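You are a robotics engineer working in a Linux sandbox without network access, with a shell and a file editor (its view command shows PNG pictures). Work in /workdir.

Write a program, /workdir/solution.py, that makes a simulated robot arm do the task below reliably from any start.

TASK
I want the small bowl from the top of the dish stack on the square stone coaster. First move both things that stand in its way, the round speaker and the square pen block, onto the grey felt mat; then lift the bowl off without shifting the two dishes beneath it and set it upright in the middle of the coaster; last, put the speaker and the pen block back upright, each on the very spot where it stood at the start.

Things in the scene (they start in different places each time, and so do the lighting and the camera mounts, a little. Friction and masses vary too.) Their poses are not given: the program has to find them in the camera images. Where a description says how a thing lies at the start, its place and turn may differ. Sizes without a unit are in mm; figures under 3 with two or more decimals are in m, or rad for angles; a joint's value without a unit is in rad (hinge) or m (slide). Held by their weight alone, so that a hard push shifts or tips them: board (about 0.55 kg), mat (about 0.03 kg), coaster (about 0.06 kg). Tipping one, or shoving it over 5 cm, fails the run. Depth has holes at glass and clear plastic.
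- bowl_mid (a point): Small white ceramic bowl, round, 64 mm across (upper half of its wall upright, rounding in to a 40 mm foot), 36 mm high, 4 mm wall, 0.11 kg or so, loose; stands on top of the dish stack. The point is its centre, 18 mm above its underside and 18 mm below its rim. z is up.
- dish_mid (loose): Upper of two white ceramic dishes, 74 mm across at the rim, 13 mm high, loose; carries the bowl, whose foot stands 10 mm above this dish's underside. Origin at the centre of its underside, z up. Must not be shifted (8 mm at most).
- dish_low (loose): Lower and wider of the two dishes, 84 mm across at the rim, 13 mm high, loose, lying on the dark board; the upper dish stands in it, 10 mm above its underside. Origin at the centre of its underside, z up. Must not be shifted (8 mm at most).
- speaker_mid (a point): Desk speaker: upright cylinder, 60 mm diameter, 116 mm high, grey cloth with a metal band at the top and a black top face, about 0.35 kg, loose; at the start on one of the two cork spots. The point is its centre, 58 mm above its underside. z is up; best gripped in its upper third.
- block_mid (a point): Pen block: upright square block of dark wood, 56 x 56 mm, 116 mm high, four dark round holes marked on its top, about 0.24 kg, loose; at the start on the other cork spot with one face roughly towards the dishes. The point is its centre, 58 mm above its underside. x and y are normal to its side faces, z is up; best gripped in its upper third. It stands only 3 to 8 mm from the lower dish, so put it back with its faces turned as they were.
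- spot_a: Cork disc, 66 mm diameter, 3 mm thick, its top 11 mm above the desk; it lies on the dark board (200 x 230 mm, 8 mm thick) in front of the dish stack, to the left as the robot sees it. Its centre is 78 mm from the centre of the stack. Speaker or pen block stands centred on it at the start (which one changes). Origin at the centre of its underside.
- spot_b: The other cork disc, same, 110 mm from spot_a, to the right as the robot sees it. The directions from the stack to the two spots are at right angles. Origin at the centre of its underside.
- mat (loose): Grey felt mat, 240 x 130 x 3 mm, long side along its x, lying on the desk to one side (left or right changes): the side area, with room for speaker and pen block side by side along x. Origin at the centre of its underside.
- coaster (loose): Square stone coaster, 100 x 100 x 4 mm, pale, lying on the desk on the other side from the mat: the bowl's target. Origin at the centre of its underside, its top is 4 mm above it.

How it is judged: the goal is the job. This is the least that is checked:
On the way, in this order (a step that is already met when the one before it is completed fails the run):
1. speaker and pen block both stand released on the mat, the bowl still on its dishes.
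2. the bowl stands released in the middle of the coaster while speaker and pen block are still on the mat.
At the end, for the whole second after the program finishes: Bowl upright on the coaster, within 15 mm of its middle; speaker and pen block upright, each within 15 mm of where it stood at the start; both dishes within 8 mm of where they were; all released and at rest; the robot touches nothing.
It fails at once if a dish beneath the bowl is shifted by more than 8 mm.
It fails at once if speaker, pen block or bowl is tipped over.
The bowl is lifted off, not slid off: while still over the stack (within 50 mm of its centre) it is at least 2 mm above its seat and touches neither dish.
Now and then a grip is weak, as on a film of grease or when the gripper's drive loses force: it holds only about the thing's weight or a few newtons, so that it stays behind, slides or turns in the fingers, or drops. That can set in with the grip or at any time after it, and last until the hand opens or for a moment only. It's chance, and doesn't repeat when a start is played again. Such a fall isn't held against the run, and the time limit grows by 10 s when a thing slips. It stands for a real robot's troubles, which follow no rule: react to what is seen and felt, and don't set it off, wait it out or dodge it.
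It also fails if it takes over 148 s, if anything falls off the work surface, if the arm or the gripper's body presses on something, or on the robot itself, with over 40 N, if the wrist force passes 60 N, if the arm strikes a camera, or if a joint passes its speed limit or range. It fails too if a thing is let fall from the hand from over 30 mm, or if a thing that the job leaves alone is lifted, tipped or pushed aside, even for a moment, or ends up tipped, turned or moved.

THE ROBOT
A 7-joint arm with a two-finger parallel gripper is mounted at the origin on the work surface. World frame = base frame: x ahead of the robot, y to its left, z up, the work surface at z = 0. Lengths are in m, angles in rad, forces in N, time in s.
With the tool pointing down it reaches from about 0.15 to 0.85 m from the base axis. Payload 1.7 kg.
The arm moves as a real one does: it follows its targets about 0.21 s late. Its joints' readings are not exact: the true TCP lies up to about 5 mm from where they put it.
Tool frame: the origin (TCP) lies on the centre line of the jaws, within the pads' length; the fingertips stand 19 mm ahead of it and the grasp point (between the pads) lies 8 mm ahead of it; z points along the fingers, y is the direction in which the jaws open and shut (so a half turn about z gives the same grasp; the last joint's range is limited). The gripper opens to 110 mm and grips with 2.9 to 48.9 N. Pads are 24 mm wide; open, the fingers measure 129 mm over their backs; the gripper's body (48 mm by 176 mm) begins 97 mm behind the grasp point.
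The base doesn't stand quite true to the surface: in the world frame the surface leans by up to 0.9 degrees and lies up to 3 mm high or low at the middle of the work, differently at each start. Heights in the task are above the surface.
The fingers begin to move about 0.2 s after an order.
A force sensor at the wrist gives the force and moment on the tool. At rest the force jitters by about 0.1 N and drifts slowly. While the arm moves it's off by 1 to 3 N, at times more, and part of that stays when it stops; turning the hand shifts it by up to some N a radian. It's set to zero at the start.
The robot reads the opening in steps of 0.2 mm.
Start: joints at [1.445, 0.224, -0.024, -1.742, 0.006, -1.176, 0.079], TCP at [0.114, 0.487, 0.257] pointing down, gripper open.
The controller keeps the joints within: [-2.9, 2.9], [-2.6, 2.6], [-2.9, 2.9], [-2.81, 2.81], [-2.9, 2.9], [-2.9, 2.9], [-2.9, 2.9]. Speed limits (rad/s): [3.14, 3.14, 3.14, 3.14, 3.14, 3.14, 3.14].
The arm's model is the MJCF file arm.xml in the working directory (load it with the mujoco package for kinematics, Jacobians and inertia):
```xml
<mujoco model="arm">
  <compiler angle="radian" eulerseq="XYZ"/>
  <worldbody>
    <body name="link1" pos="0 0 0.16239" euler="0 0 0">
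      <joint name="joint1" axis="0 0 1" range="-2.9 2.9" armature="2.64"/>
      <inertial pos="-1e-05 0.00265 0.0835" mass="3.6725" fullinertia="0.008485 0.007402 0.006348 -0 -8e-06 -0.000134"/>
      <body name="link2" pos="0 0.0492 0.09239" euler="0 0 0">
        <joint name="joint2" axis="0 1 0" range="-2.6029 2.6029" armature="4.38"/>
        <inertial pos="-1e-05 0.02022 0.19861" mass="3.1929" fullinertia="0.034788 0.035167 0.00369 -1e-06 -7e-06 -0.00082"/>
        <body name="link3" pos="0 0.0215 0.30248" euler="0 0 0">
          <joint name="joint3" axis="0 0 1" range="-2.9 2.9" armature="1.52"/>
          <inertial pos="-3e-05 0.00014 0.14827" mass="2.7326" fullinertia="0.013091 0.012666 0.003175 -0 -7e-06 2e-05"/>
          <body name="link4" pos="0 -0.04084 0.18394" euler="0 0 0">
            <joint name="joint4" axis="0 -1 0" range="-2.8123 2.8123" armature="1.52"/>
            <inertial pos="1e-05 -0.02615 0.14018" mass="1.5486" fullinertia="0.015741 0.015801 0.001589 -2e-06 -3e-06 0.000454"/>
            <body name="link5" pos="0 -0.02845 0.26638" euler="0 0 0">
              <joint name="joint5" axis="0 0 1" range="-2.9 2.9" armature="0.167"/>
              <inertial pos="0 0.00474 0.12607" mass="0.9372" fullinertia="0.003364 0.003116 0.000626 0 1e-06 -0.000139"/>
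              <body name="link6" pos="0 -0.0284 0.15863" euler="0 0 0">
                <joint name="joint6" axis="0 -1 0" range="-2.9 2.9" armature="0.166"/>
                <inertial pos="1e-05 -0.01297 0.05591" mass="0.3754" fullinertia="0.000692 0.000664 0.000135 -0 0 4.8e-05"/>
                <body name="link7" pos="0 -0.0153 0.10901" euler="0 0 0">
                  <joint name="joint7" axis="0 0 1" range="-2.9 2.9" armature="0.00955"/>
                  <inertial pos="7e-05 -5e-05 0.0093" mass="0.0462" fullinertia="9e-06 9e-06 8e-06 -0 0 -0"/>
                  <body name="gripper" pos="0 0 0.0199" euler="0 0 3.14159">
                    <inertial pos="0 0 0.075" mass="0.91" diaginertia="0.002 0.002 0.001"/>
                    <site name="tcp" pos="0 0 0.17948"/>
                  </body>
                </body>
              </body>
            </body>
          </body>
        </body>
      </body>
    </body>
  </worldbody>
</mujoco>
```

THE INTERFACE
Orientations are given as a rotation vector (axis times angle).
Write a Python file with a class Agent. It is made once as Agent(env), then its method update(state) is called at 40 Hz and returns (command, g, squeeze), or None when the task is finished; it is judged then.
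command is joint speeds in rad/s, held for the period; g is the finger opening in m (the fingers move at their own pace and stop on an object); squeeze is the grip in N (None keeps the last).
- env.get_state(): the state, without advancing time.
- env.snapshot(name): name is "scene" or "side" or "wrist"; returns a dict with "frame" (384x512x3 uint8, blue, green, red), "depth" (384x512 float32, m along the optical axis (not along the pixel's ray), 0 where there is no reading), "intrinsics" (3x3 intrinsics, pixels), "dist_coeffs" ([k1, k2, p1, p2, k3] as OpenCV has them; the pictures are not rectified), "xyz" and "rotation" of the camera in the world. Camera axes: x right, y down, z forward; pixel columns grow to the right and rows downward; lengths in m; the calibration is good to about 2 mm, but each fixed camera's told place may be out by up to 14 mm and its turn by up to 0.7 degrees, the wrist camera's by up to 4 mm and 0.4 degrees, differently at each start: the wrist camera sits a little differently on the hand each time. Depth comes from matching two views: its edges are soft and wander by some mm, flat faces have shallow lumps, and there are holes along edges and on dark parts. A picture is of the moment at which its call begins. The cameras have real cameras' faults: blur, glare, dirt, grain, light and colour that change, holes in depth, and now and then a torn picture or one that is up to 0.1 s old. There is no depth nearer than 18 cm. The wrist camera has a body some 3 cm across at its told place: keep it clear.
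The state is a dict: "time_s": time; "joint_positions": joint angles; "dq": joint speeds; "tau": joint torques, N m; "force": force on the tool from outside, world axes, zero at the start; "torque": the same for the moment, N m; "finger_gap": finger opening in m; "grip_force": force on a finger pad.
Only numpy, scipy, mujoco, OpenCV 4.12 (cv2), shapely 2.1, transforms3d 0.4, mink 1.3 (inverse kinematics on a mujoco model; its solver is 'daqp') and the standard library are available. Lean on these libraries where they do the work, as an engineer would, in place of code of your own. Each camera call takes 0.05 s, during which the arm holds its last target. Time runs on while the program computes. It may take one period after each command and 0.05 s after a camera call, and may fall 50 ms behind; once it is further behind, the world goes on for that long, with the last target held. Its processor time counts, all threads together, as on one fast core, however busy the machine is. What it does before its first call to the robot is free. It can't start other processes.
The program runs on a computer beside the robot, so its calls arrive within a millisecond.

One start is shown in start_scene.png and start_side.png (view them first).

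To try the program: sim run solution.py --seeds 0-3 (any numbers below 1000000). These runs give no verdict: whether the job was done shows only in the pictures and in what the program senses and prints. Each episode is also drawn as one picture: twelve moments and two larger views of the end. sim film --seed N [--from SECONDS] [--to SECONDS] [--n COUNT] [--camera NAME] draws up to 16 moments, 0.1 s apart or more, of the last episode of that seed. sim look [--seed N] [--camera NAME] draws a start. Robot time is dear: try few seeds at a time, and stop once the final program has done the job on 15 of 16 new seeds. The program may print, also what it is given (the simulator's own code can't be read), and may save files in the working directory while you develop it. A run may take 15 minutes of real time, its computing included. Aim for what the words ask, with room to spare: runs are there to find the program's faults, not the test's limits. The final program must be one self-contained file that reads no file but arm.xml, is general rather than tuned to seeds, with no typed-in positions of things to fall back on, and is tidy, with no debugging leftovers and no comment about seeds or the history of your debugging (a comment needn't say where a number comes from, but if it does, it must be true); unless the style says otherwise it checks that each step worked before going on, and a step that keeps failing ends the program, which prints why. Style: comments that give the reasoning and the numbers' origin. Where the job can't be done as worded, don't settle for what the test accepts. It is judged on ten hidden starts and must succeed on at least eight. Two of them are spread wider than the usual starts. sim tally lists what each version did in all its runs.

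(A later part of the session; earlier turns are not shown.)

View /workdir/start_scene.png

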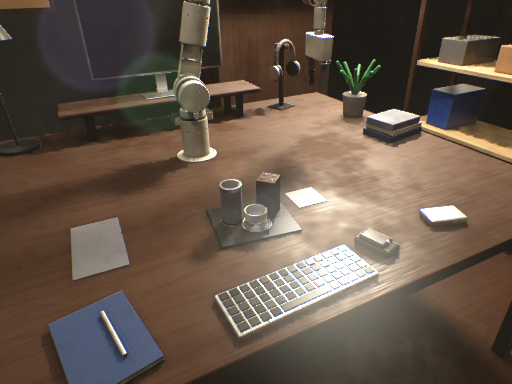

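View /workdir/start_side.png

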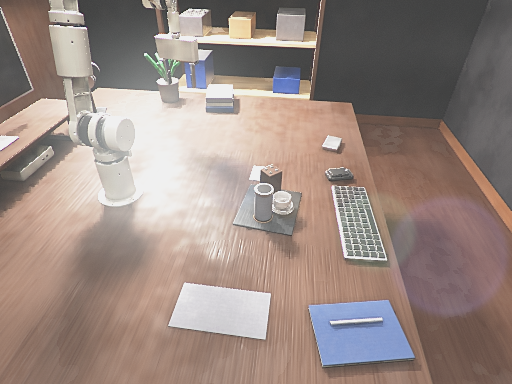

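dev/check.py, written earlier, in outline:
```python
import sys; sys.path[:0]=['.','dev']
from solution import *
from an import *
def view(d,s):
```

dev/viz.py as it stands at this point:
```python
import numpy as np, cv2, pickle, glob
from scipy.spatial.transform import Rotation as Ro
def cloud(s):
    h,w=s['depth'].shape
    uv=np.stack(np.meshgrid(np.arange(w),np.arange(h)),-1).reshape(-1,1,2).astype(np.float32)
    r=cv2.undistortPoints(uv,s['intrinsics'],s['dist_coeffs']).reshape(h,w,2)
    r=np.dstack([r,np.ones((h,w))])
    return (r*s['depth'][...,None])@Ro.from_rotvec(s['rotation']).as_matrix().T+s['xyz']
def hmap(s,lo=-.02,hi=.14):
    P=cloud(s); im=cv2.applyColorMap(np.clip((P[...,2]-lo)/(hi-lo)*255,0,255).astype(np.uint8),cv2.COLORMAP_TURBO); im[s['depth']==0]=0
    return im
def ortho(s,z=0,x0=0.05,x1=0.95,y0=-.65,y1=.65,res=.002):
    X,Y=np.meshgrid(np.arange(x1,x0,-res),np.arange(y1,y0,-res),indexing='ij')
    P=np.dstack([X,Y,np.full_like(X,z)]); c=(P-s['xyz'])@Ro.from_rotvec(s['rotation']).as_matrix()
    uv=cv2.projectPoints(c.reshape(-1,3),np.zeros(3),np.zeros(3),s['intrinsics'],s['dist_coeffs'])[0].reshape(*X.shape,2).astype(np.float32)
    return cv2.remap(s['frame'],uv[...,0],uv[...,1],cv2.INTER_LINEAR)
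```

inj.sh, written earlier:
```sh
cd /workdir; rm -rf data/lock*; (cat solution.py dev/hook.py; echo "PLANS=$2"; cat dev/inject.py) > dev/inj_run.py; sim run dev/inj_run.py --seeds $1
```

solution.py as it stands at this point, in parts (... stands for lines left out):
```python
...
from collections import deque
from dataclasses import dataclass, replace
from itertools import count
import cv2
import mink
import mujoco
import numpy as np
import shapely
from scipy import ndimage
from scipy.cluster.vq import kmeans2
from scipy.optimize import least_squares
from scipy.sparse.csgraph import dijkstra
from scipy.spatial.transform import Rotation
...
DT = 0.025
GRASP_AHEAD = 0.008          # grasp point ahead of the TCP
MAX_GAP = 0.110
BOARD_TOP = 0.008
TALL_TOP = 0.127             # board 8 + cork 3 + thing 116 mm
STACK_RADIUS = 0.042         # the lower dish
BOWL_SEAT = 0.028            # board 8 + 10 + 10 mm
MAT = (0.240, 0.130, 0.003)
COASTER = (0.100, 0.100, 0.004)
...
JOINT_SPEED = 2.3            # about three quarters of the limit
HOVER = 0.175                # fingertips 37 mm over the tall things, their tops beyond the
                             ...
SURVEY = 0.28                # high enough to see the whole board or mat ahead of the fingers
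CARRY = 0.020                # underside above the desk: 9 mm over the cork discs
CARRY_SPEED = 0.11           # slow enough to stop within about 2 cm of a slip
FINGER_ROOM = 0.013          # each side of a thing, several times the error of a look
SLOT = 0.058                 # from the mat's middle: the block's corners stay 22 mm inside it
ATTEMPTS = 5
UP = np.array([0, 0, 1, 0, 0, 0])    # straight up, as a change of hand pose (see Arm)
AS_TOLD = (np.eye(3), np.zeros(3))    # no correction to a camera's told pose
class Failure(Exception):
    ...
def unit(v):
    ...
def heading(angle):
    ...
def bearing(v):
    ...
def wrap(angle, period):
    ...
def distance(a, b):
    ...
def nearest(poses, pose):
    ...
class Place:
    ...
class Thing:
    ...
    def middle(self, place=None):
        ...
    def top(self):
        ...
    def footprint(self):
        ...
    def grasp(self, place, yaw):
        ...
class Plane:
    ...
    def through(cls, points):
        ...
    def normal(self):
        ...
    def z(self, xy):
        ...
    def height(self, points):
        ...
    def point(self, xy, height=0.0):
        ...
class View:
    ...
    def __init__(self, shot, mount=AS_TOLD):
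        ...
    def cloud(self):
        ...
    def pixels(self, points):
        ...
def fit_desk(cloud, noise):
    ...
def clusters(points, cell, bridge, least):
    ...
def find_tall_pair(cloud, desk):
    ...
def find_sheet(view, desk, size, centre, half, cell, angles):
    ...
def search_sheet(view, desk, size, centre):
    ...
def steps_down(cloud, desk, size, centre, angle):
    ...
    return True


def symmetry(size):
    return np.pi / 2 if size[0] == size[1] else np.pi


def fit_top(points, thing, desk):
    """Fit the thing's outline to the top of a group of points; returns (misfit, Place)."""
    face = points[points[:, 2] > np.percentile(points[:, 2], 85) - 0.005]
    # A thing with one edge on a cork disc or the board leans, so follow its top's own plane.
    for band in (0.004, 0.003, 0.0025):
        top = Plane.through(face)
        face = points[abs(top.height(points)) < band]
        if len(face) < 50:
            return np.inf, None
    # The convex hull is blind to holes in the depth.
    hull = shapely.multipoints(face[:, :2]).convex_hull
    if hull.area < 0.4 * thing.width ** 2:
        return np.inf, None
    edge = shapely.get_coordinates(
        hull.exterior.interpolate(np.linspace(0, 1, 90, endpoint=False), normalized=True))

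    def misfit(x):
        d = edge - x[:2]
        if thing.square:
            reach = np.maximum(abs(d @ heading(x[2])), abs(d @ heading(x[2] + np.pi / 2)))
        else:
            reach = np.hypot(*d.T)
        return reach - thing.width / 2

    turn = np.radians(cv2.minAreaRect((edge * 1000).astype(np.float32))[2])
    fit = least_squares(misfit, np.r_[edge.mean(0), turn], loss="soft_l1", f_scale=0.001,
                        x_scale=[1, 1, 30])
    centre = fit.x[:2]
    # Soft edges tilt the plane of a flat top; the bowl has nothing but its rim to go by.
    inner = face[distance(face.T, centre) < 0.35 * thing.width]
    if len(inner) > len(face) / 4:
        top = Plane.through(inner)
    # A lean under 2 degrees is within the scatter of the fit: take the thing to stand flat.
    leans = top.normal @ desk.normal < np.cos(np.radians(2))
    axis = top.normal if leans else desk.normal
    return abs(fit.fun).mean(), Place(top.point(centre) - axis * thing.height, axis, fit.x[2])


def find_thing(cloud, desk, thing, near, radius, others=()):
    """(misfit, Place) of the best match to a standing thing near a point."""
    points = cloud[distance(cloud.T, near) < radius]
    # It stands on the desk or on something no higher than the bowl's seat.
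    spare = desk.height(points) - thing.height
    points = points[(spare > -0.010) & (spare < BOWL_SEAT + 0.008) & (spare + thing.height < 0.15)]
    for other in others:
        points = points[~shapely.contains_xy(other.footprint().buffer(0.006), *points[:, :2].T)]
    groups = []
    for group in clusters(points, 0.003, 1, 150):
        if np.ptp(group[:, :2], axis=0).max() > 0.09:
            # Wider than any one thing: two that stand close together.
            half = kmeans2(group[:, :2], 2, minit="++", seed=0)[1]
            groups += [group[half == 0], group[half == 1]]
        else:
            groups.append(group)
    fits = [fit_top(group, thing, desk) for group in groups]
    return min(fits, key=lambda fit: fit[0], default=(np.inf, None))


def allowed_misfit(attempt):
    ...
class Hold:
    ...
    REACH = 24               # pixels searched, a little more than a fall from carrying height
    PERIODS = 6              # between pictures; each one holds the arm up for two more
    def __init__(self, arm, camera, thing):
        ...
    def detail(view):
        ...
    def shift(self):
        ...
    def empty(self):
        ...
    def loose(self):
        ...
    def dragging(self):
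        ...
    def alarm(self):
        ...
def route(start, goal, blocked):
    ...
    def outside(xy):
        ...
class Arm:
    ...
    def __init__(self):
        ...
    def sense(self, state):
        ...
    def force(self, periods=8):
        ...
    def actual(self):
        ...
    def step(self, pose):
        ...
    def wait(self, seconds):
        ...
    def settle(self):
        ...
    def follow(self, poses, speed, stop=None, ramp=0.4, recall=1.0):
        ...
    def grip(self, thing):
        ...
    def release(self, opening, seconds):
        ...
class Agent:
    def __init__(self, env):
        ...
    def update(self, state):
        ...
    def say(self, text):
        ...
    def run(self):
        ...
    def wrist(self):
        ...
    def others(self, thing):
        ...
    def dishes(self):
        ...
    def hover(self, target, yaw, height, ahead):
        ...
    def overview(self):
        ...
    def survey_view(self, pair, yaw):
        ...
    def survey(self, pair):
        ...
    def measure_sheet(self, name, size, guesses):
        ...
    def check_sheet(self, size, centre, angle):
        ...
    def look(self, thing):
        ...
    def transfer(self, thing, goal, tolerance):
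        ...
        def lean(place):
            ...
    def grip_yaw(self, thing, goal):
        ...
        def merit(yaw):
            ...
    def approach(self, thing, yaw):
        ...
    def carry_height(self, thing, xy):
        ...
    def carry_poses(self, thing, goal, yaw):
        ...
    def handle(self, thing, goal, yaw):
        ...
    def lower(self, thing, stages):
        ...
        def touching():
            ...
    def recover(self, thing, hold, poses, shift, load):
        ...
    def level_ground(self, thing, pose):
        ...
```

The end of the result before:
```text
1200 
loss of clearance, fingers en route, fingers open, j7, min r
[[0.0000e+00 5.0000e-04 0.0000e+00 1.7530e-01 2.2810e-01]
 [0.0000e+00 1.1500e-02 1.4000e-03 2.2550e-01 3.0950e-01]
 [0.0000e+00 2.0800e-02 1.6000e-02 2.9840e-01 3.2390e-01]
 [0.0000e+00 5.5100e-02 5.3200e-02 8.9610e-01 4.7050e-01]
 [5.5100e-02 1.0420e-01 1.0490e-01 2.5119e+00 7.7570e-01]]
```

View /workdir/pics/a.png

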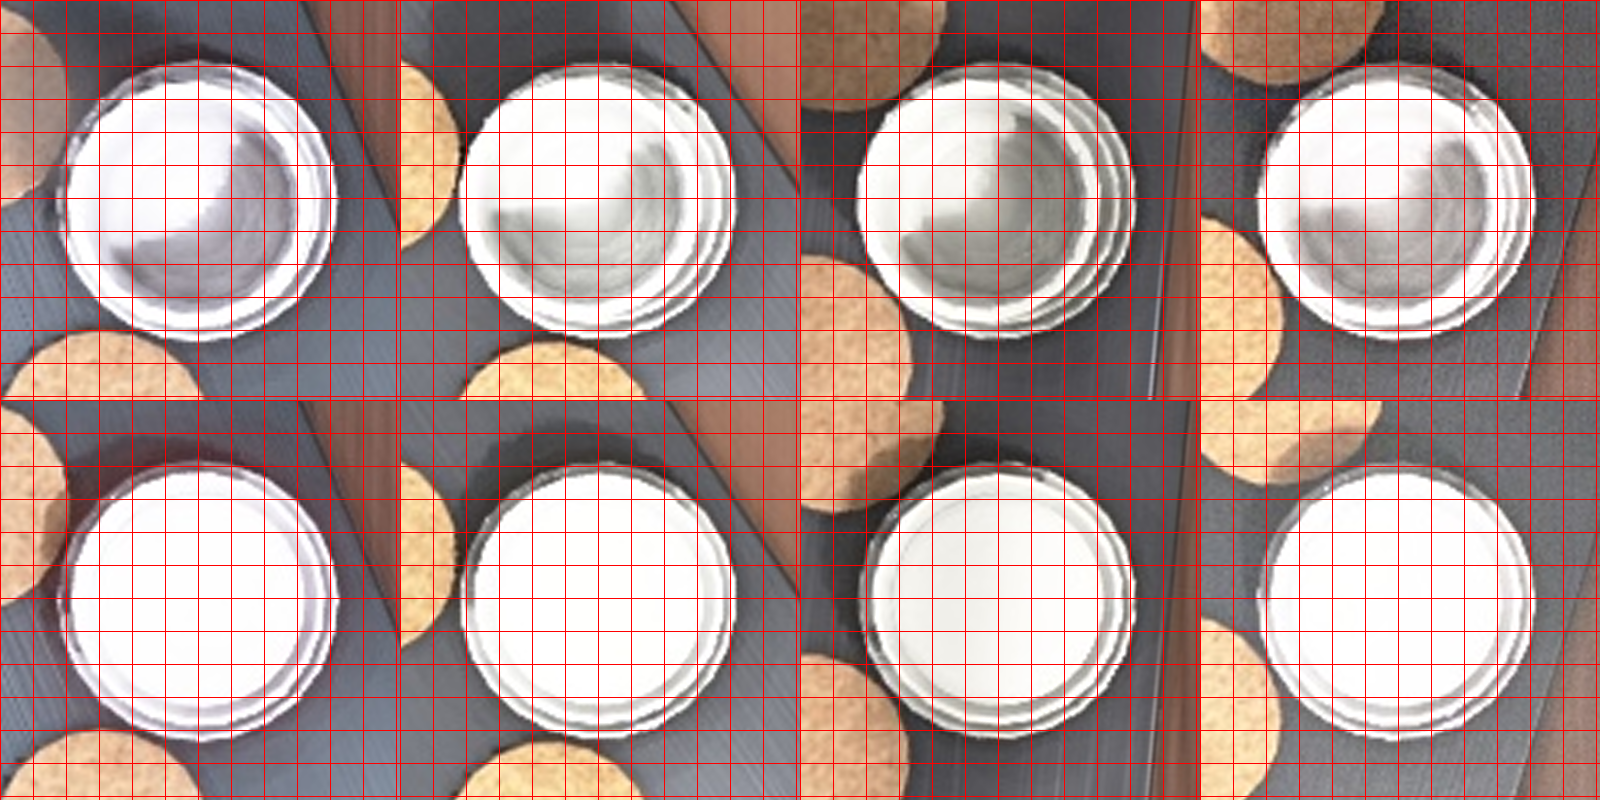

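```bash
cd /workdir; mv data/r_* data/old; bash dev/inj.sh 17-19 "[{0:('free',2.9,.1),2:('free',2.15,99),4:('free',4.2,99)},{1:('free',1.9,99),2:('free',2.5,99),3:('free',5.6,99)},{2:('free',1.85,99),3:('free',5,.12),4:('free',3.7,99)}]"
```

```bash
cd /workdir; awk 'length>100{print FILENAME": "FNR}' solution.py; wc -l solution.py; sed -n '/^class Agent/,$p' solution.py
```

```text
seed 17: ran (73.4 s, 0.4 s of it while the program computed)
  peaks (forces smoothed over 0.04 s; joint_speed as a share of its limit): {'wrist_N': 5.44, 'joint_speed': 0.61}
  printed:
    PLAN {0: ('free', 2.9, 0.1), 2: ('free', 2.15, 99), 4: ('free', 4.2, 99)}
       6.2 s  wrist camera off by 3.0 mm and 0.13 deg
      18.2 s  the hold on the speaker is not sound: moved inf px, load 1.2 N, grip 35 N
      21.9 s  speaker stands 118.8 mm and 0.0 deg from its goal, leaning 12.3 deg (goal 0.0)
      35.0 s  speaker stands 0.8 mm and 0.0 deg from its goal, leaning 0.0 deg (goal 0.0)
      52.3 s  pen block stands 0.6 mm and 0.3 deg from its goal, leaning 0.0 deg (goal 0.0)
      64.1 s  the hold on the bowl is not sound: moved inf px, load 0.2 N, grip 20 N
      72.0 s  giving up: the bowl is not standing where it should be
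    data/r_1799219153679.pkl
seed 18: ran (141.42 s, 0.42 s of it while the program computed)
  peaks (forces smoothed over 0.04 s; joint_speed as a share of its limit): {'wrist_N': 6.71, 'joint_speed': 0.62}
  printed:
    PLAN {1: ('free', 1.9, 99), 2: ('free', 2.5, 99), 3: ('free', 5.6, 99)}
       5.6 s  wrist camera off by 2.0 mm and 0.09 deg
      24.6 s  pen block stands 0.6 mm and 0.4 deg from its goal, leaning 0.0 deg (goal 0.0)
      33.3 s  the hold on the speaker is not sound: moved inf px, load 0.1 N, grip 35 N
      36.5 s  speaker stands 380.5 mm and 0.0 deg from its goal, leaning 0.0 deg (goal 0.0)
      51.5 s  speaker stands 0.8 mm and 0.0 deg from its goal, leaning 0.0 deg (goal 0.0)
      63.2 s  the hold on the bowl is not sound: moved 6 px, load 0.4 N, grip 20 N
      71.7 s  bowl stands 302.5 mm and 0.0 deg from its goal, leaning 0.0 deg (goal 0.0)
      74.8 s  the fingers met something on the way to the bowl
      78.0 s  bowl stands 231.0 mm and 0.0 deg from its goal, leaning 0.0 deg (goal 0.0)
      93.4 s  bowl stands 0.4 mm and 0.0 deg from its goal, leaning 0.0 deg (goal 0.0)
      95.0 s  DEV dish 4.6 mm from first bowl centre (misfit 0.5)
     106.8 s  the hold on the speaker is not sound: moved 5 px, load 0.6 N, grip 35 N
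     111.0 s  speaker stands 106.3 mm and 0.0 deg from its goal, leaning 0.0 deg (goal 3.1)
     122.5 s  speaker stands 0.4 mm and 0.0 deg from its goal, leaning 3.1 deg (goal 3.1)
     139.9 s  pen block stands 0.5 mm and 0.7 deg from its goal, leaning 0.0 deg (goal 0.0)
     139.9 s  done
    data/r_1799219415089.pkl
seed 19: ran (127.59 s, 0.47 s of it while the program computed)
  peaks (forces smoothed over 0.04 s; joint_speed as a share of its limit): {'wrist_N': 5.46, 'joint_speed': 0.61}
  printed:
    PLAN {2: ('free', 1.85, 99), 3: ('free', 5, 0.12), 4: ('free', 3.7, 99)}
       6.1 s  wrist camera off by 2.9 mm and 0.33 deg
      25.6 s  speaker stands 0.3 mm and 0.0 deg from its goal, leaning 0.0 deg (goal 0.0)
      43.7 s  pen block stands 0.2 mm and 0.2 deg from its goal, leaning 0.0 deg (goal 0.0)
      54.3 s  the hold on the bowl is not sound: moved inf px, load -0.0 N, grip 20 N
      57.7 s  bowl stands 228.6 mm and 0.0 deg from its goal, leaning 0.0 deg (goal 0.0)
      71.8 s  bowl stands 0.3 mm and 0.0 deg from its goal, leaning 0.0 deg (goal 0.0)
      73.5 s  DEV dish 1.1 mm from first bowl centre (misfit 0.4)
      85.0 s  the hold on the pen block is not sound: moved inf px, load -0.3 N, grip 35 N
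      88.2 s  pen block stands 156.7 mm and 1.0 deg from its goal, leaning 0.0 deg (goal 0.0)
     100.6 s  pen block stands 0.5 mm and 0.2 deg from its goal, leaning 0.0 deg (goal 0.0)
     110.4 s  the hold on the speaker is not sound: moved inf px, load 0.1 N, grip 35 N
     113.6 s  speaker stands 174.7 mm and 0.0 deg from its goal, leaning 0.0 deg (goal 0.0)
     126.1 s  speaker stands 0.4 mm and 0.0 deg from its goal, leaning 0.0 deg (goal 0.0)
     126.1 s  done
    data/r_1799219359592.pkl
seed 17 drawn, picture: /workdir/pics/film_50_17.png
seed 18 drawn, picture: /workdir/pics/film_50_18.png
seed 19 drawn, picture: /workdir/pics/film_50_19.png
3 run
```

```text
932 solution.py
class Agent:
    def __init__(self, env):
        self.env, self.arm = env, Arm()
        # The tall things are gripped low in their upper third: after a fall from carrying height
        # their tops are still between the pads. On the bowl the pads cover the upright part of
        # the wall and the fingertips stay 10 mm above the upper dish.
        self.speaker = Thing("speaker", 0.060, 0.116, 3.4, False, 0.033, 35.0)
        self.block = Thing("pen block", 0.056, 0.116, 2.4, True, 0.033, 35.0)
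        self.bowl = Thing("bowl", 0.064, 0.036, 1.1, False, 0.012, 20.0)
        # In the order in which they are told apart: each one found is masked out for the next.
        self.things = (self.block, self.speaker, self.bowl)
        self.mount = AS_TOLD
        self.desk = self.stack = self.board = None
        self.job = self.run()

    def update(self, state):
        self.arm.sense(state)
        try:
            speeds = next(self.job, None)
        except Failure as failure:
            self.say(f"giving up: {failure}")
            return None
        return None if speeds is None else (speeds, self.arm.gap, self.arm.squeeze)

    def say(self, text):
        print(f"{self.arm.state['time_s']:6.1f} s  {text}")

    def run(self):
        pair, mat_guesses, coaster_guesses = yield from self.overview()
        yield from self.survey(pair)
        mat = yield from self.measure_sheet("mat", MAT, mat_guesses)

        # The thing nearer the mat goes first and takes the slot further from the robot. That
        # leaves the way round the front of the stack free for the second, out and back.
        tall = sorted((self.speaker, self.block), key=lambda t: distance(t.place.base, mat.base))
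        along = np.r_[heading(mat.yaw), 0]
        along = SLOT * unit(along - mat.axis * (along @ mat.axis)) * np.sign(along @ mat.base)
        homes = []
        for thing, slot in zip(tall, (mat.base + along, mat.base - along)):
            yield from self.look(thing)
            homes.append(thing.place)
            yield from self.transfer(thing, Place(slot, mat.axis, thing.place.yaw), 0.012)

        coaster = yield from self.measure_sheet("coaster", COASTER, coaster_guesses)
        yield from self.look(self.bowl)
        yield from self.transfer(self.bowl, coaster, 0.006)

        for thing, home in zip(tall[::-1], homes[::-1]):
            yield from self.look(thing)
            yield from self.transfer(thing, home, 0.006)
        self.say("done")

    # ---- Looking ----

    def wrist(self):
        return View(self.env.snapshot("wrist"), self.mount)

    def others(self, thing):
        return [t for t in self.things if t is not thing]

    def dishes(self):
        return shapely.Point(self.stack).buffer(STACK_RADIUS, quad_segs=4)

    def hover(self, target, yaw, height, ahead):
        """Go up clear of everything, then to where the target lies `ahead` along the tool's x."""
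        arm = self.arm
        goal = np.r_[self.desk.point(target[:2] - ahead * heading(yaw), height), yaw, 0, 0]
        rise = self.desk.z(arm.pose) + HOVER - 0.01 - arm.pose[2]
        if rise > 0.005:
            up = np.r_[arm.pose[4:], 1, 0, 0, 0]
            yield from arm.follow([arm.pose + rise * up], 0.2, ramp=0.3)
        arm.gap = MAX_GAP
        yield from arm.follow([goal], 0.4, ramp=0.6)
        yield from arm.settle()

    def overview(self):
        """Rough places of the tall pair, the mat and the coaster, from the fixed cameras."""
        for _ in range(ATTEMPTS):
            pairs, mats, coasters = [], [], []
            for name in ("scene", "side"):
                view = View(self.env.snapshot(name))
                cloud = view.cloud()
                desk = fit_desk(cloud, 0.003)
                pair = desk and find_tall_pair(cloud, desk)
                if pair is None:
                    continue
                pairs.append(pair)
                mats.append(search_sheet(view, desk, MAT, pair))
                coasters.append(search_sheet(view, desk, COASTER, pair))
            if pairs:
                # Until the wrist camera has seen it, the desk is taken to be where it should be.
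                self.desk = Plane(np.zeros(3))
                return np.mean(pairs, axis=0), *(sorted(found, key=lambda f: -f[0])
                                                 for found in (mats, coasters))
            yield from self.arm.wait(0.2)
        raise Failure("the fixed cameras do not show speaker and pen block")

    def survey_view(self, pair, yaw):
        """A snapshot of the whole board, with the desk and the three things as it shows them."""
        for attempt in range(ATTEMPTS):
            # Another standpoint moves glare and depth holes elsewhere.
            yield from self.hover(pair + 0.01 * unit(pair), yaw, SURVEY + 0.015 * attempt, 0.06)
            shot = self.env.snapshot("wrist")
            cloud = View(shot).cloud()
            desk = fit_desk(cloud, 0.001)
            if desk is None:
                continue
            found = []
            for thing in self.things:
                misfit, place = find_thing(cloud, desk, thing, pair, 0.17, found)
                if misfit < allowed_misfit(attempt):
                    found.append(replace(thing, place=place))
            if len(found) == len(self.things):
                return shot, desk, found
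        raise Failure("the wrist camera does not show speaker, pen block and bowl")

    def survey(self, pair):
        """Find the three things, the board, and how the wrist camera really sits on the hand.

        A mounting error turns with the hand. In two views half a turn apart it shows with
        opposite signs: their mean is the truth and half their difference is the error.
        """
        for _ in range(ATTEMPTS):
            shot_a, desk_a, things_a = yield from self.survey_view(pair, bearing(pair) + np.pi / 2)
            shot_b, desk_b, things_b = yield from self.survey_view(pair, bearing(pair) - np.pi / 2)
            self.desk = Plane((desk_a.abc + desk_b.abc) / 2)
            tilt = np.cross(desk_a.normal, self.desk.normal)
            shifts = []
            for thing, a, b in zip(self.things, things_a, things_b):
                top_a = a.top() + np.cross(tilt, a.top() - shot_a["xyz"])
                top_b = b.top() - np.cross(tilt, b.top() - shot_b["xyz"])
                shifts.append((top_b - top_a) / 2)
                thing.place = replace(a.place, base=(a.place.base + b.place.base) / 2)
            # More than twice the stated mounting error means that a picture was misread.
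            if np.linalg.norm(shifts, axis=1).max() < 0.008 and np.linalg.norm(tilt) < 0.014:
                break
        else:
            raise Failure("the two views of the board do not agree")
        to_camera = View(shot_a).R.T
        self.mount = (Rotation.from_rotvec(to_camera @ tilt).as_matrix(),
                      to_camera @ np.median(shifts, axis=0))
        self.say(f"wrist camera off by {1000 * np.linalg.norm(self.mount[1]):.1f} mm and "
                 f"{np.degrees(np.linalg.norm(tilt)):.2f} deg")

        self.stack = self.bowl.place.base[:2]
        cloud = np.vstack([View(shot, self.mount).cloud() for shot in (shot_a, shot_b)])
        level = cloud[(abs(self.desk.height(cloud) - BOARD_TOP) < 0.0025)
                      & (distance(cloud.T, pair) < 0.18)]
        board = max(clusters(level, 0.004, 1, 1), key=len, default=None)
        if board is None:
            raise Failure("the wrist camera does not show the board")
        self.board = shapely.multipoints(board[::10, :2]).convex_hull

    def measure_sheet(self, name, size, guesses):
        """The Place in the middle of the top of mat or coaster."""
        for _, centre, angle in guesses:
            if place := (yield from self.check_sheet(size, centre, angle)):
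                return place
        # Glare or the tall things hid it from the fixed cameras: search both sides from above.
        for side in (1, -1):
            middle = self.stack + side * 0.28 * heading(bearing(self.stack) + np.pi / 2)
            yield from self.hover(middle, bearing(middle), SURVEY + 0.1, 0.08)
            _, centre, angle = search_sheet(self.wrist(), self.desk, size, middle)
            if place := (yield from self.check_sheet(size, centre, angle)):
                return place
        raise Failure(f"the {name} is not to be found")

    def check_sheet(self, size, centre, angle):
        """Measure mat or coaster from above a guess; None if it is not there."""
        # The long side lies across the picture, where the field of view is widest.
        yaw = bearing(centre) + wrap(angle + np.pi / 2 - bearing(centre), symmetry(size))
        yield from self.hover(centre, yaw, HOVER + 0.03, 0.06)
        found = []
        for _ in range(3):
            view = self.wrist()
            cloud = view.cloud()
            desk = fit_desk(cloud, 0.001)
            yield from self.arm.wait(DT)
            if desk is None:
                continue
            score, at, turn = find_sheet(view, desk, size, centre, size[0] / 2 + 0.07, 0.0015,
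                                         angle + np.radians(np.arange(-8, 9, 2)))
            if score > 0.15 and steps_down(cloud, desk, size, at, turn):
                found.append([*desk.point(at, size[2]), turn])
        if len(found) < 2:
            return None
        *base, turn = np.median(found, axis=0)
        return Place(np.array(base), self.desk.normal, turn)

    def look(self, thing):
        """Measure a thing from just above where it is thought to be."""
        near = thing.middle()
        yaw = self.arm.pose[3]
        if distance(near, self.arm.pose) > 0.06:
            yaw = bearing(near)
        for attempt in range(ATTEMPTS):
            yield from self.hover(near, yaw, HOVER + 0.015 * attempt, 0.04 + 0.01 * attempt)
            places = []
            for _ in range(3):
                misfit, place = find_thing(self.wrist().cloud(), self.desk, thing, near,
                                           0.09 + 0.02 * attempt, self.others(thing))
                if misfit < allowed_misfit(attempt):
                    places.append(place)
                yield from self.arm.wait(DT)
            if len(places) >= 2:
                # The median of three outvotes a torn picture. Of the block's four faces, the one
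                # tracked is the one turned most nearly as before.
                turn = np.median([wrap(p.yaw - thing.place.yaw, np.pi / 2) for p in places])
                thing.place = Place(np.median([p.base for p in places], axis=0),
                                    unit(np.median([p.axis for p in places], axis=0)),
                                    thing.place.yaw + turn * thing.square)
                return
        raise Failure(f"the {thing.name} is not standing where it should be")

    # ---- Handling ----

    def transfer(self, thing, goal, tolerance):
        """Move a freshly measured thing until it is seen standing at the goal."""
        def lean(place):
            return np.degrees(np.arccos(min(1, place.axis @ self.desk.normal)))

        for _ in range(ATTEMPTS):
            yaw = self.grip_yaw(thing, goal)
            placed = ((yield from self.approach(thing, yaw))
                      and (yield from self.handle(thing, goal, yaw)))
            yield from self.look(thing)
            error = distance(thing.middle(), thing.middle(goal))
            turn = np.degrees(abs(thing.place.yaw - goal.yaw)) * thing.square
            self.say(f"{thing.name} stands {1000 * error:.1f} mm and {turn:.1f} deg from its goal, "
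                     f"leaning {lean(thing.place):.1f} deg (goal {lean(goal):.1f})")
            # On the edge of a cork disc a tall thing may rock over by 6 degrees, or 6 mm at its
            # middle. Setting it down again and again would not help: ask a little less next time.
            if error < tolerance and turn < 6 and lean(thing.place) < max(7, lean(goal) + 3):
                return
            if placed:
                tolerance = max(tolerance, 0.010)
        raise Failure(f"the {thing.name} could not be brought to its goal")

    def grip_yaw(self, thing, goal):
        """A turn of the hand that leaves the fingers room at both ends of the move.

        Of those, the one with the jaws most nearly along the way: a slipping thing then has a
        finger ahead of it and one behind, and cannot topple out.
        """
        step = np.pi / 2 if thing.square else np.pi / 12
        outward = bearing(thing.place.base)
        yaws = outward + wrap(thing.place.yaw + np.arange(0, np.pi - 0.01, step) - outward, np.pi)
        neighbours = [t.footprint() for t in self.others(thing)]
        if thing is self.bowl and distance(thing.place.base, self.stack) > STACK_RADIUS:
            neighbours.append(self.dishes())
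        neighbours = shapely.union_all(neighbours)
        way = bearing(goal.base - thing.place.base)

        def merit(yaw):
            room = 0.015
            for place in (thing.place, goal):
                # A finger is 24 mm wide and about 10 mm thick.
                arm = heading(yaw + (place.yaw - thing.place.yaw) * thing.square + np.pi / 2)
                arm = arm * (thing.width / 2 + FINGER_ROOM + 0.005)
                centre = thing.middle(place)[:2]
                fingers = shapely.MultiPoint([centre + arm, centre - arm])
                room = min(room, fingers.distance(neighbours) - 0.013)
            return room + 0.003 * abs(np.sin(yaw - way))

        return max(yaws, key=merit)

    def approach(self, thing, yaw):
        """Bring the open fingers down around the thing; False if they meet something."""
        arm = self.arm
        grasp = thing.grasp(thing.place, yaw)
        up = np.r_[grasp[4:], 1, 0, 0, 0]
        arm.gap = thing.width + 2 * FINGER_ROOM
        yield from arm.follow([grasp + (self.desk.z(grasp) + HOVER - 0.01 - grasp[2]) * up], 0.25)
        yield from arm.wait(0.1)
        # 6 N is clear of the sensor's error in motion.
        rest = arm.force()[2]
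        clear = yield from arm.follow([grasp], 0.08, lambda: arm.force(2)[2] > rest + 6)
        yield from arm.settle()
        if not clear:
            self.say(f"the fingers met something on the way to the {thing.name}")
        return clear

    def carry_height(self, thing, xy):
        """Height of the underside; the bowl stays 12 mm over its seat until clear of the dishes."""
        if thing is not self.bowl:
            return CARRY
        clear = STACK_RADIUS + thing.width / 2 + 0.008
        return np.interp(distance(xy, self.stack), [clear, clear + 0.04],
                         [BOWL_SEAT + 0.012, CARRY])

    def carry_poses(self, thing, goal, yaw):
        """Hand poses along a low way around the other things, from over the thing to the goal."""
        obstacles = [t.footprint() for t in self.others(thing)]
        walls = []
        if thing is not self.bowl:
            obstacles.append(self.dishes())
            # Behind the stack lies the desk's clutter, so that side is closed.
            walls = [shapely.LineString([self.stack, 3 * self.stack]).buffer(0.005, quad_segs=1)]
        # The thing and the fingers on it reach 45 mm from its axis; 15 mm more is for cut corners.
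        blocked = shapely.union_all([o.buffer(0.06, quad_segs=3) for o in obstacles] + walls)
        way = route(thing.middle()[:2], thing.middle(goal)[:2], blocked.simplify(0.001))
        points = shapely.get_coordinates(way.segmentize(0.01))
        shares = shapely.line_locate_point(way, shapely.points(points), normalized=True)
        # A turn is made in the middle of the way, where there is room for it.
        yaws = np.interp(np.nan_to_num(shares), [0.25, 0.75],
                         [yaw, yaw + (goal.yaw - thing.place.yaw) * thing.square])
        places = [Place(self.desk.point(xy, self.carry_height(thing, xy)), self.desk.normal)
                  for xy in points]
        return np.array([thing.grasp(place, turn) for place, turn in zip(places, yaws)])

    def handle(self, thing, goal, yaw):
        """Grip, lift, carry, lower and let go; False if the thing had to be left on the way."""
        arm = self.arm
        poses = self.carry_poses(thing, goal, yaw)
        opening = thing.width + 2 * FINGER_ROOM
        yield from arm.wait(0.15)
        unloaded = arm.force()[2]
        yield from arm.grip(thing)
        if abs(arm.state["finger_gap"] - thing.width) > 0.005:
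            self.say(f"the fingers closed to {1000 * arm.state['finger_gap']:.0f} mm, "
                     f"not on the {thing.name}")
            yield from arm.release(opening, 0.6)
            return False

        hold = Hold(arm, self.wrist, thing)
        for leg, speed in ((poses[:1], 0.04), (poses, CARRY_SPEED)):
            for alarms in count():
                arrived = yield from arm.follow(leg[nearest(leg, arm.pose):], speed, hold.alarm,
                                                recall=0.5)
                # At rest the wrist force is good enough to weigh the thing, and the better of two
                # pictures rules out a torn one.
                yield from arm.settle()
                shift = min(hold.shift(), hold.shift())
                yield from arm.wait(0.1)
                load = unloaded - arm.force(4)[2]
                left_behind = arrived and hold.moment is None and load < 0.3 * thing.weight
                if (shift > 2.5 or left_behind or hold.loose() or hold.dragging()
                        or alarms > ATTEMPTS):
                    self.say(f"the hold on the {thing.name} is not sound: moved {shift:.0f} px, "
                             f"load {load:.1f} N, grip {arm.state['grip_force']:.0f} N")
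                    yield from self.recover(thing, hold, poses, shift, load)
                    return False
                hold.moment = arm.state["torque"]
                if arrived:
                    break

        # The goal's height is known to about 2 mm, so only the last 4 mm need be slow.
        seat = thing.grasp(goal, poses[-1, 3])
        yield from self.lower(thing, [(seat + 0.004 * UP, 0.025), (seat - 0.006 * UP, 0.006)])
        yield from arm.release(opening, 0.3)
        thing.place = goal
        return True

    def lower(self, thing, stages):
        """Go down by (pose, speed) stages until the thing's weight is felt to be taken."""
        arm = self.arm
        rest = arm.force(4)[2]

        def touching():
            # 1 N is for the sensor's error at these low speeds.
            return arm.force(2)[2] > rest + 0.5 * thing.weight + 1.0

        for pose, speed in stages:
            if not (yield from arm.follow([pose], speed, touching, ramp=0.15)):
                break
        yield from arm.wait(0.15)

    def recover(self, thing, hold, poses, shift, load):
        """After a slip: see that the thing rests on something, then let go of it gently."""
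        arm = self.arm
        # Up to 6 mm of slip leaves it clear of all it is carried over.
        hanging = shift < 6 and not hold.empty()
        if hanging and not hold.dragging():
            # It must not be stood on the board's edge or half on the dishes.
            level = [i for i, pose in enumerate(poses) if self.level_ground(thing, pose)]
            here = nearest(poses, arm.pose)
            there = min(level, key=lambda i: abs(i - here), default=here)
            if there != here:
                way = poses[np.linspace(here, there, abs(there - here) + 1, dtype=int)]
                yield from arm.follow(way, CARRY_SPEED, recall=0.5,
                                      stop=lambda: hold.empty() or hold.dragging())
                yield from arm.settle()
        if not hold.empty() and (hanging or load > 0.3 * thing.weight):
            on_stack = thing is self.bowl and distance(arm.pose, self.stack) < STACK_RADIUS
            floor = (self.desk.z(arm.pose) + BOWL_SEAT * on_stack
                     + thing.height - thing.grip_depth - 0.003)
            yield from self.lower(thing, [(arm.pose + (floor - arm.pose[2]) * UP, 0.012)])
        # Opened wide and slowly, the fingers ease a tilted thing down instead of letting it swing.
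        room = min(shapely.Point(arm.pose[:2]).distance(t.footprint()) for t in self.others(thing))
        opening = np.clip(2 * (room - 0.015), thing.width + 2 * FINGER_ROOM, MAX_GAP)
        yield from arm.release(opening, 1.0)
        thing.place = replace(thing.place, base=self.desk.point(arm.pose))

    def level_ground(self, thing, pose):
        if shapely.Point(pose[:2]).distance(self.board.exterior) < thing.width / 2 + 0.005:
            return False
        return not 0.005 < distance(pose, self.stack) < STACK_RADIUS + thing.width / 2
```

```bash
cd /workdir; cat > dev/t9.py <<'E'
from check import *
from viz import hmap
rows=[]
for f,t0,t1 in(('data/r_1799219153679.pkl',62.8,72),('data/r_1799219415089.pkl',62,78)):
    d=load(f); S=[s for s in d['shots'] if t0<=s[0]<=t1]; H=[s for s in S if s[3]]; L=[s for s in S if not s[3]][::3]; print([round(s[0],1) for s in H+L])
    c=lambda im:cv2.resize(im[40:340,106:406],(330,330))
    pad=lambda r:np.hstack((r+[r[0]*0]*6)[:6])
    rows.append(pad([c(cv2.imdecode(s[2]['frame'],1)) for s in H[-6:]])); rows.append(pad([c(view(d,s).frame) for s in L]))
    def hm(s):
        x=dict(s[2]); x['depth']=view(d,s).depth; return c(hmap(x,0,.07))
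    rows.append(pad([hm(s) for s in L]))
cv2.imwrite('pics/a.png',np.vstack(rows))
E
python dev/t9.py
```

View /workdir/pics/a.png

```text
[62.8, 63.0, 63.2, 63.4, 63.9, 63.9, 67.4, 68.4, 69.5, 70.6, 71.7]
[62.0, 62.2, 62.4, 62.6, 63.0, 63.0, 67.0, 68.1, 69.3, 70.4, 71.5, 76.6, 77.8]
```

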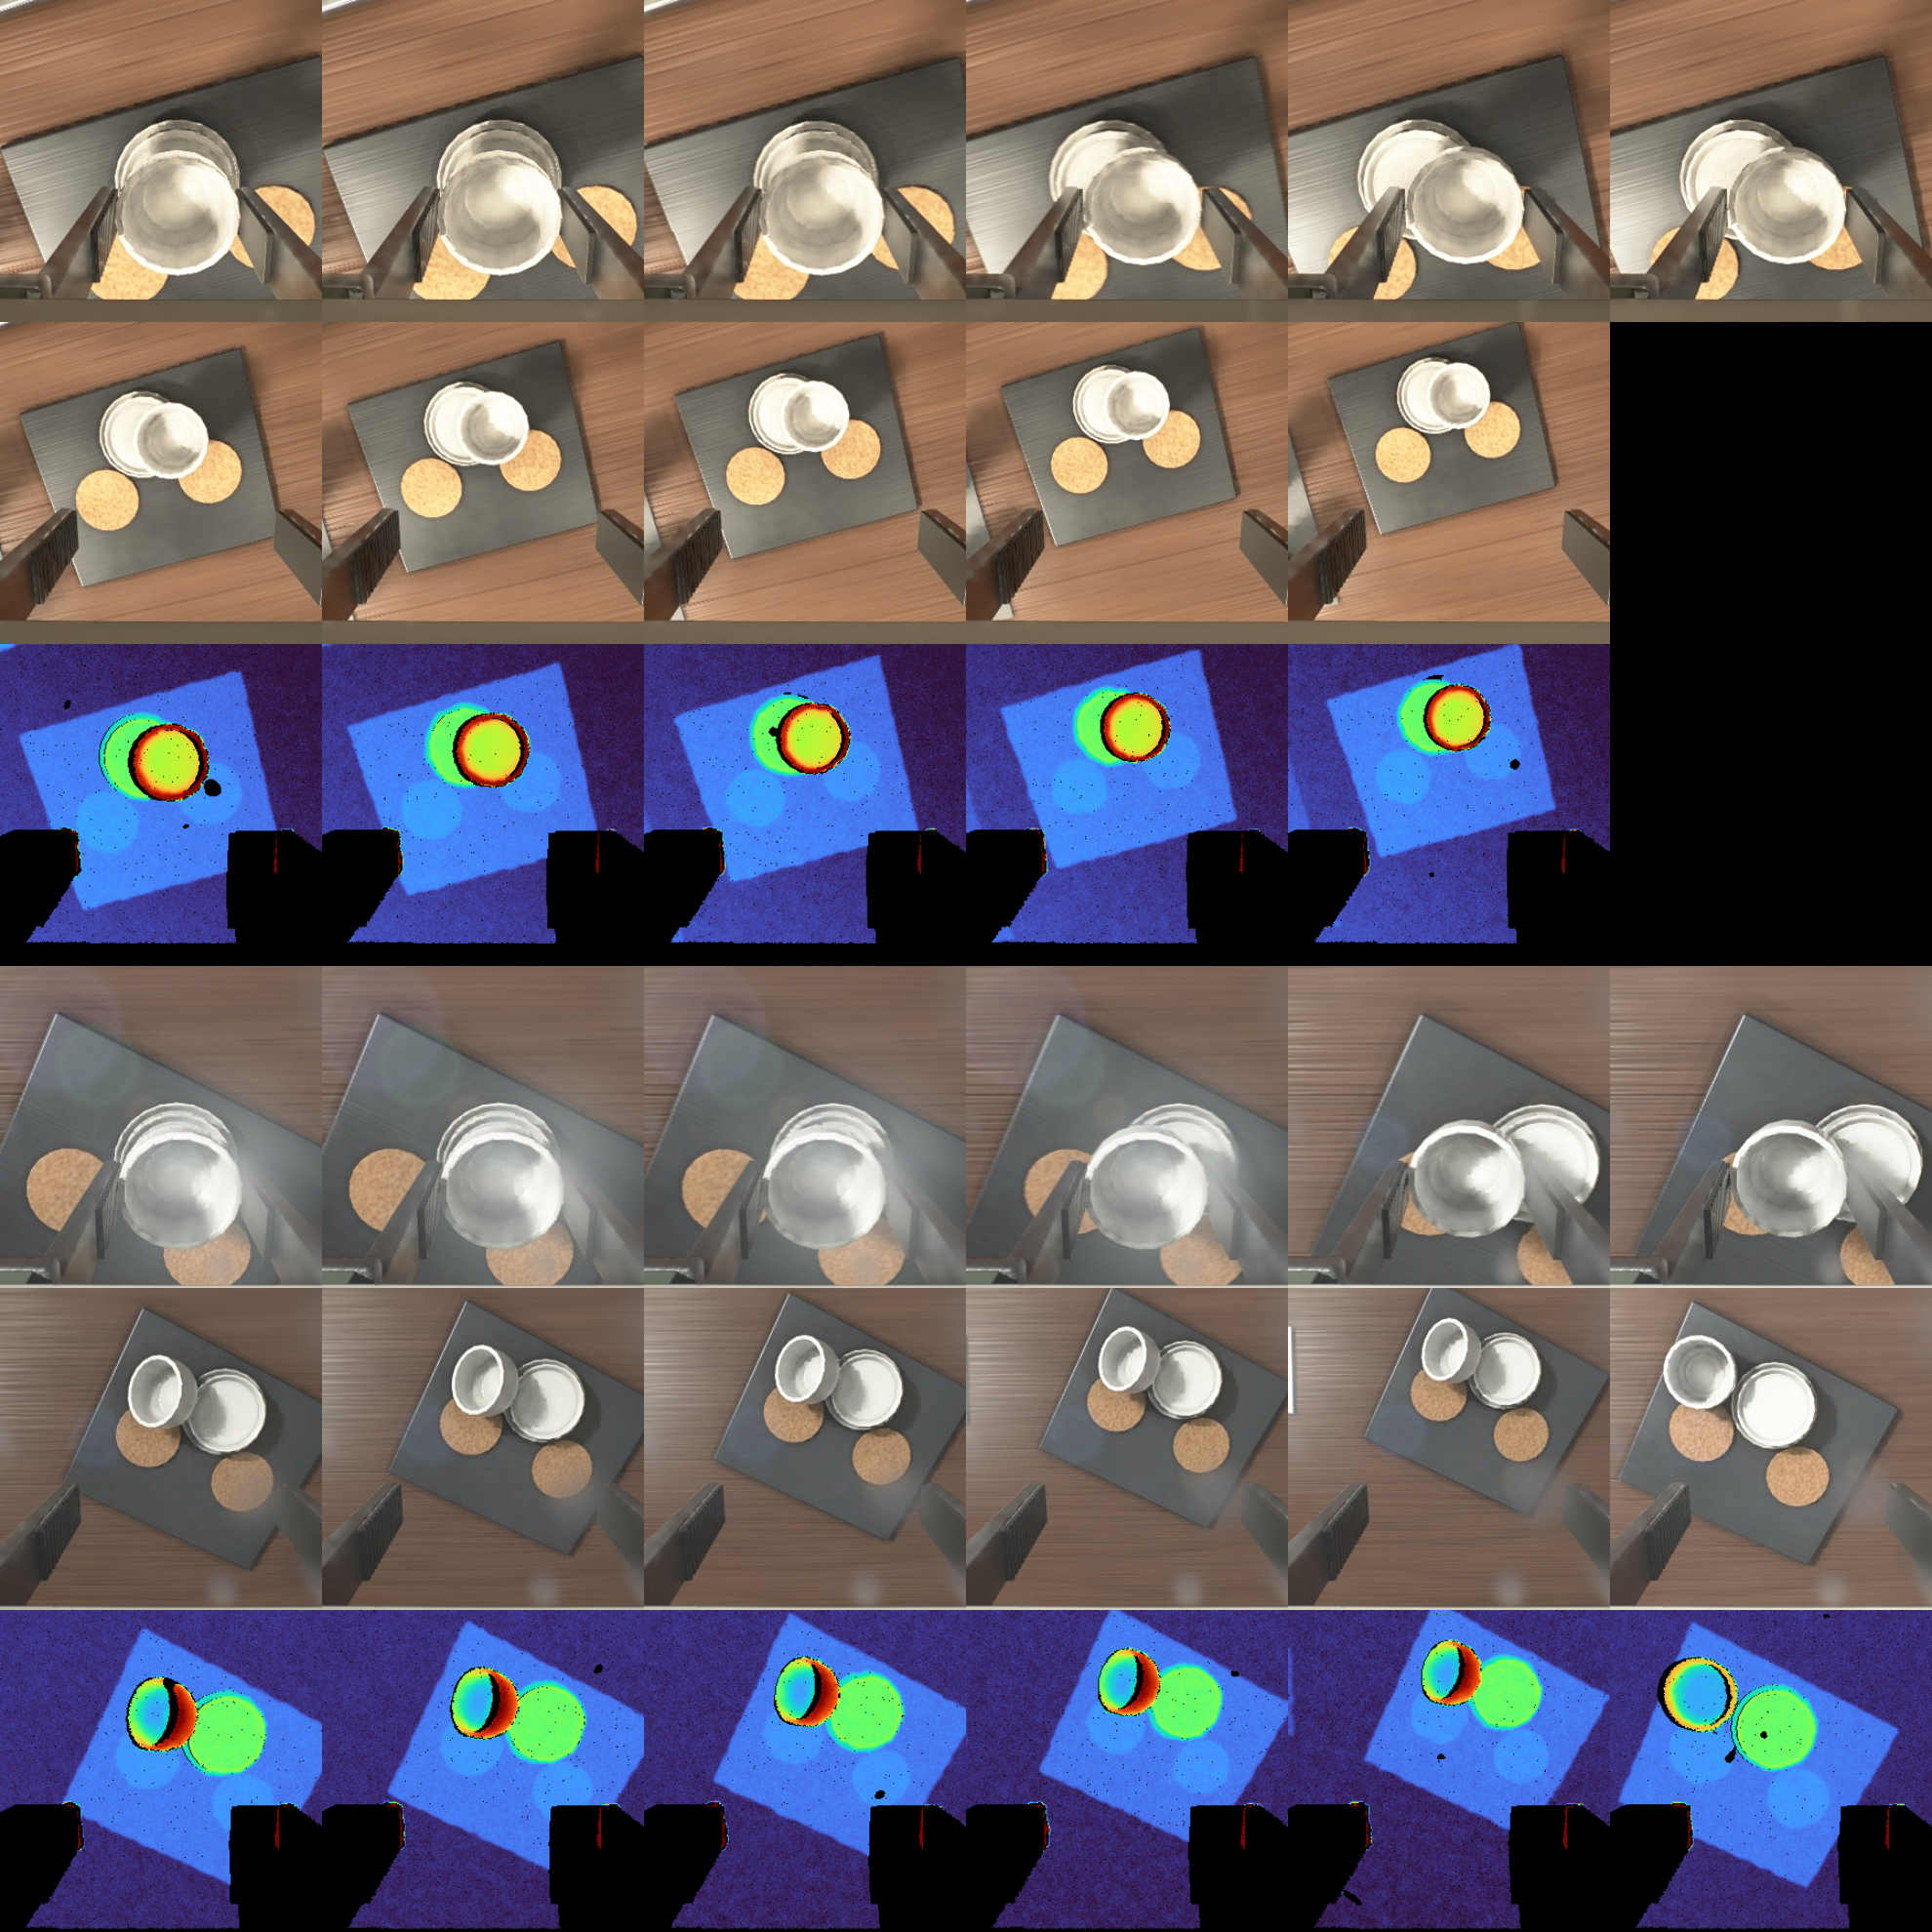

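```bash
cd /workdir; cp solution.py dev/prev.py; python - <<'E'
s=open('solution.py').read()
def rep(a,b):
    global s
    assert s.count(a)==1,(s.count(a),a)
    s=s.replace(a,b)
def between(a,b,new):
    global s
    i=s.index(a); j=s.index(b,i) if b else len(s); s=s[:i]+new+s[j:]
between("def fit_top(","    def misfit(x):",'''def lid(points):
    """The plane that, laid on the points from above, touches most of them (leans up to 39 deg)."""
    ticks = np.linspace(-0.8, 0.8, 33)
    slopes = np.stack(np.meshgrid(ticks, ticks), -1).reshape(-1, 2)
    sample = points[::len(points) // 600 + 1]
    levels = sample[:, 2] - slopes @ sample[:, :2].T
    tops = np.percentile(levels, 97, axis=1)
    best = np.argmax(np.sum(abs(levels - tops[:, None]) < 0.0025, axis=1))
    return Plane(np.r_[slopes[best], tops[best]])


def fit_top(points, thing, desk):
    """Fit the thing's outline to the top of a group of points; returns (misfit, Place)."""
    # A thing with one edge on a cork disc, the board or a dish leans: work in its top's own plane.
    top = lid(points)
    for band in (0.003, 0.0025, 0.0025):
        face = points[abs(top.height(points)) < band]
        if len(face) < 50:
            return np.inf, None
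        top = Plane.through(face)
    level = Rotation.align_vectors([0, 0, 1], top.normal)[0]
    flat = level.apply(face)
    # The convex hull is blind to holes in the depth.
    hull = shapely.multipoints(flat[:, :2]).convex_hull
    if hull.area < 0.4 * thing.width ** 2:
        return np.inf, None
    edge = shapely.get_coordinates(
        hull.exterior.interpolate(np.linspace(0, 1, 90, endpoint=False), normalized=True))

''')
rep("    centre = fit.x[:2]\n","    centre = level.inv().apply([*fit.x[:2], flat[:, 2].mean()])\n")
rep("""    return abs(fit.fun).mean(), Place(top.point(centre) - axis * thing.height, axis, fit.x[2])
""","""    base = top.point(centre) - axis * thing.height
    # Nothing stands below the desk. This keeps the upper dish from passing for the bowl.
    if desk.height(base) < -0.0035:
        return np.inf, None
    return abs(fit.fun).mean(), Place(base, axis, fit.x[2])
""")
between("    # It stands on the desk or on","    for other in others:","""    # It stands somewhere between the desk and the dishes' rim; the fingers hover higher still.
    heights = desk.height(points)
    points = points[(heights > thing.height - 0.010) & (heights < min(thing.height + 0.05, 0.15))]
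""")
rep("""        if np.ptp(group[:, :2], axis=0).max() > 0.09:
            # Wider than any one thing: two that stand close together.
            half = kmeans2(group[:, :2], 2, minit="++", seed=0)[1]
            groups += [group[half == 0], group[half == 1]]
        else:
            groups.append(group)
""","""        groups.append(group)
        if np.ptp(group[:, :2], axis=0).max() > 0.09:
            # Wider than any one thing, so it may be two that stand close together.
            half = kmeans2(group[:, :2], 2, minit="++", rng=0)[1]
            groups += [group[half == 0], group[half == 1]]
""".replace("rng=0","seed=0"))
between("        Of those, the one with the jaws","        step = np.pi / 2 if","""        Of those, one that keeps both fingers level on a leaning thing, and has the jaws nearly
        along the way: a slipping thing then has a finger ahead of it and one behind to steady it.
        \"\"\"
""")
rep("""                arm = heading(yaw + (place.yaw - thing.place.yaw) * thing.square + np.pi / 2)
                arm = arm * (thing.width / 2 + FINGER_ROOM + 0.005)
                centre = thing.middle(place)[:2]
                fingers = shapely.MultiPoint([centre + arm, centre - arm])
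""","""                jaws = heading(yaw + (place.yaw - thing.place.yaw) * thing.square + np.pi / 2)
                spread = jaws * (thing.width / 2 + FINGER_ROOM + 0.005)
                centre = thing.middle(place)[:2]
                fingers = shapely.MultiPoint([centre + spread, centre - spread])
""")
rep("""            return room + 0.003 * abs(np.sin(yaw - way))
""","""            uneven = abs(thing.place.axis[:2] @ heading(yaw + np.pi / 2))
            return room - 0.02 * uneven + 0.003 * abs(np.sin(yaw - way))
""")
rep("""    def level_ground(self, thing, pose):
""","""    def level_ground(self, thing, pose):
        \"\"\"Whether the thing would stand clear of the board's edge and the dishes' rim there.\"\"\"
""")
rep("            # It must not be stood on the board's edge or half on the dishes.\n","")
rep("        if hanging and not hold.dragging():\n","        if hanging and not hold.dragging():\n            # While it still hangs, take it to the nearest level ground along its way.\n")
rep("# More than twice the stated mounting error means","# About twice the stated mounting error or more means")
open('solution.py','w').write(s)
E
cat > dev/t10.py <<'E'
from check import *
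import prev, time
A=Agent(None); B=prev.Agent(None)
for f,t0,t1 in(('data/r_1799219153679.pkl',64,72),('data/r_1799219415089.pkl',64,78)):
    d=load(f); desk=Plane(d['desk'])
    for s in [s for s in d['shots'] if t0<=s[0]<=t1 and not s[3]][::2]:
        v=view(d,s); near=[l[1] for l in d['log'] if l[0]['time_s']<t0][-1]
        m,p=find_thing(v.cloud(),desk,A.bowl,near,.09); print(round(s[0],1),'%.1f'%(m*1e3),p and (p.base*1e3,np.degrees(np.arccos(p.axis[2])).round(1)))
D={t.name:[] for t in A.things};T=0;n=0
for f in sorted(glob.glob('data/old/r_*'))[4:]:
    d=load(f); desk=Plane(d['desk'])
    for s in [s for s in d['shots'] if s[1]=='wrist' and not s[3]][::3]:
        v=view(d,s); P=v.cloud(); near=v.xyz-.02*0
        found=[]
        for a,b in zip(A.things,B.things):
            m0,p0=prev.find_thing(P,desk,b,near,.12,found)
            if m0<.0018:
                t=time.time(); m,p=find_thing(P,desk,a,near,.12,found);T+=time.time()-t;n+=1; found.append(replace(a,place=p0))
                D[a.name].append((m0*1e3,m*1e3,1e3*np.linalg.norm(p.base-p0.base) if p else 99,1e3*desk.height(p0.base)))
for k,v in D.items(): print(k,len(v),'old misfit,new misfit,diff,base h\n',np.percentile(v,[0,50,95,100],axis=0))
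print(T/n)
E
python dev/t10.py
```

```text
67.4 1.2 (array([631.55, -68.13,  31.97]), np.float64(7.7))
67.5 1.2 (array([631.74, -68.08,  31.92]), np.float64(7.5))
68.5 1.3 (array([631.18, -67.98,  31.91]), np.float64(7.4))
69.5 1.4 (array([631.14, -68.14,  31.77]), np.float64(7.7))
69.7 1.4 (array([631.03, -68.13,  31.73]), np.float64(7.6))
70.7 1.3 (array([630.69, -67.92,  31.68]), np.float64(7.5))
71.7 1.5 (array([630.9 , -68.02,  31.53]), np.float64(7.6))
71.9 1.4 (array([630.85, -67.92,  31.45]), np.float64(7.2))
67.0 0.8 (array([514.98,  97.21,  23.65]), np.float64(42.3))
67.2 0.8 (array([514.6 ,  97.19,  23.75]), np.float64(42.0))
68.2 0.8 (array([514.44,  96.93,  23.66]), np.float64(42.1))
69.3 10.6 (array([507.5 ,  71.47,  15.58]), np.float64(24.8))
69.4 0.7 (array([514.79,  96.76,  23.31]), np.float64(42.0))
70.5 0.8 (array([514.76,  96.61,  23.64]), np.float64(42.1))
71.5 0.6 (array([515.02,  96.08,  23.31]), np.float64(42.3))
71.7 0.6 (array([514.22,  96.37,  23.33]), np.float64(42.4))
76.7 1.0 (array([532.46, 119.71,  10.03]), np.float64(0.2))
77.8 1.3 (array([532.23, 119.7 ,   9.87]), np.float64(0.2))
77.9 1.2 (array([532.23, 119.73,   9.74]), np.float64(0.2))
pen block 71 old misfit,new misfit,diff,base h
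 [[ 0.54  0.54  0.    0.28]
 [ 1.    1.01  0.03 10.63]
 [ 1.23  1.24  0.1  12.08]
 [ 1.61  1.61  0.62 12.75]]
speaker 70 old misfit,new misfit,diff,base h
 [[ 0.3   0.3   0.    0.4 ]
 [ 0.59  0.59  0.03 11.22]
 [ 1.04  1.06  0.05 12.91]
 [ 1.66  1.65  0.12 13.62]]
bowl 62 old misfit,new misfit,diff,base h
 [[ 0.56  0.6   0.16 -1.07]
 [ 1.    1.06  0.28 26.32]
 [ 1.3   1.36  0.63 27.83]
 [ 1.75  1.8   0.73 28.62]]
0.035194487407289705
```

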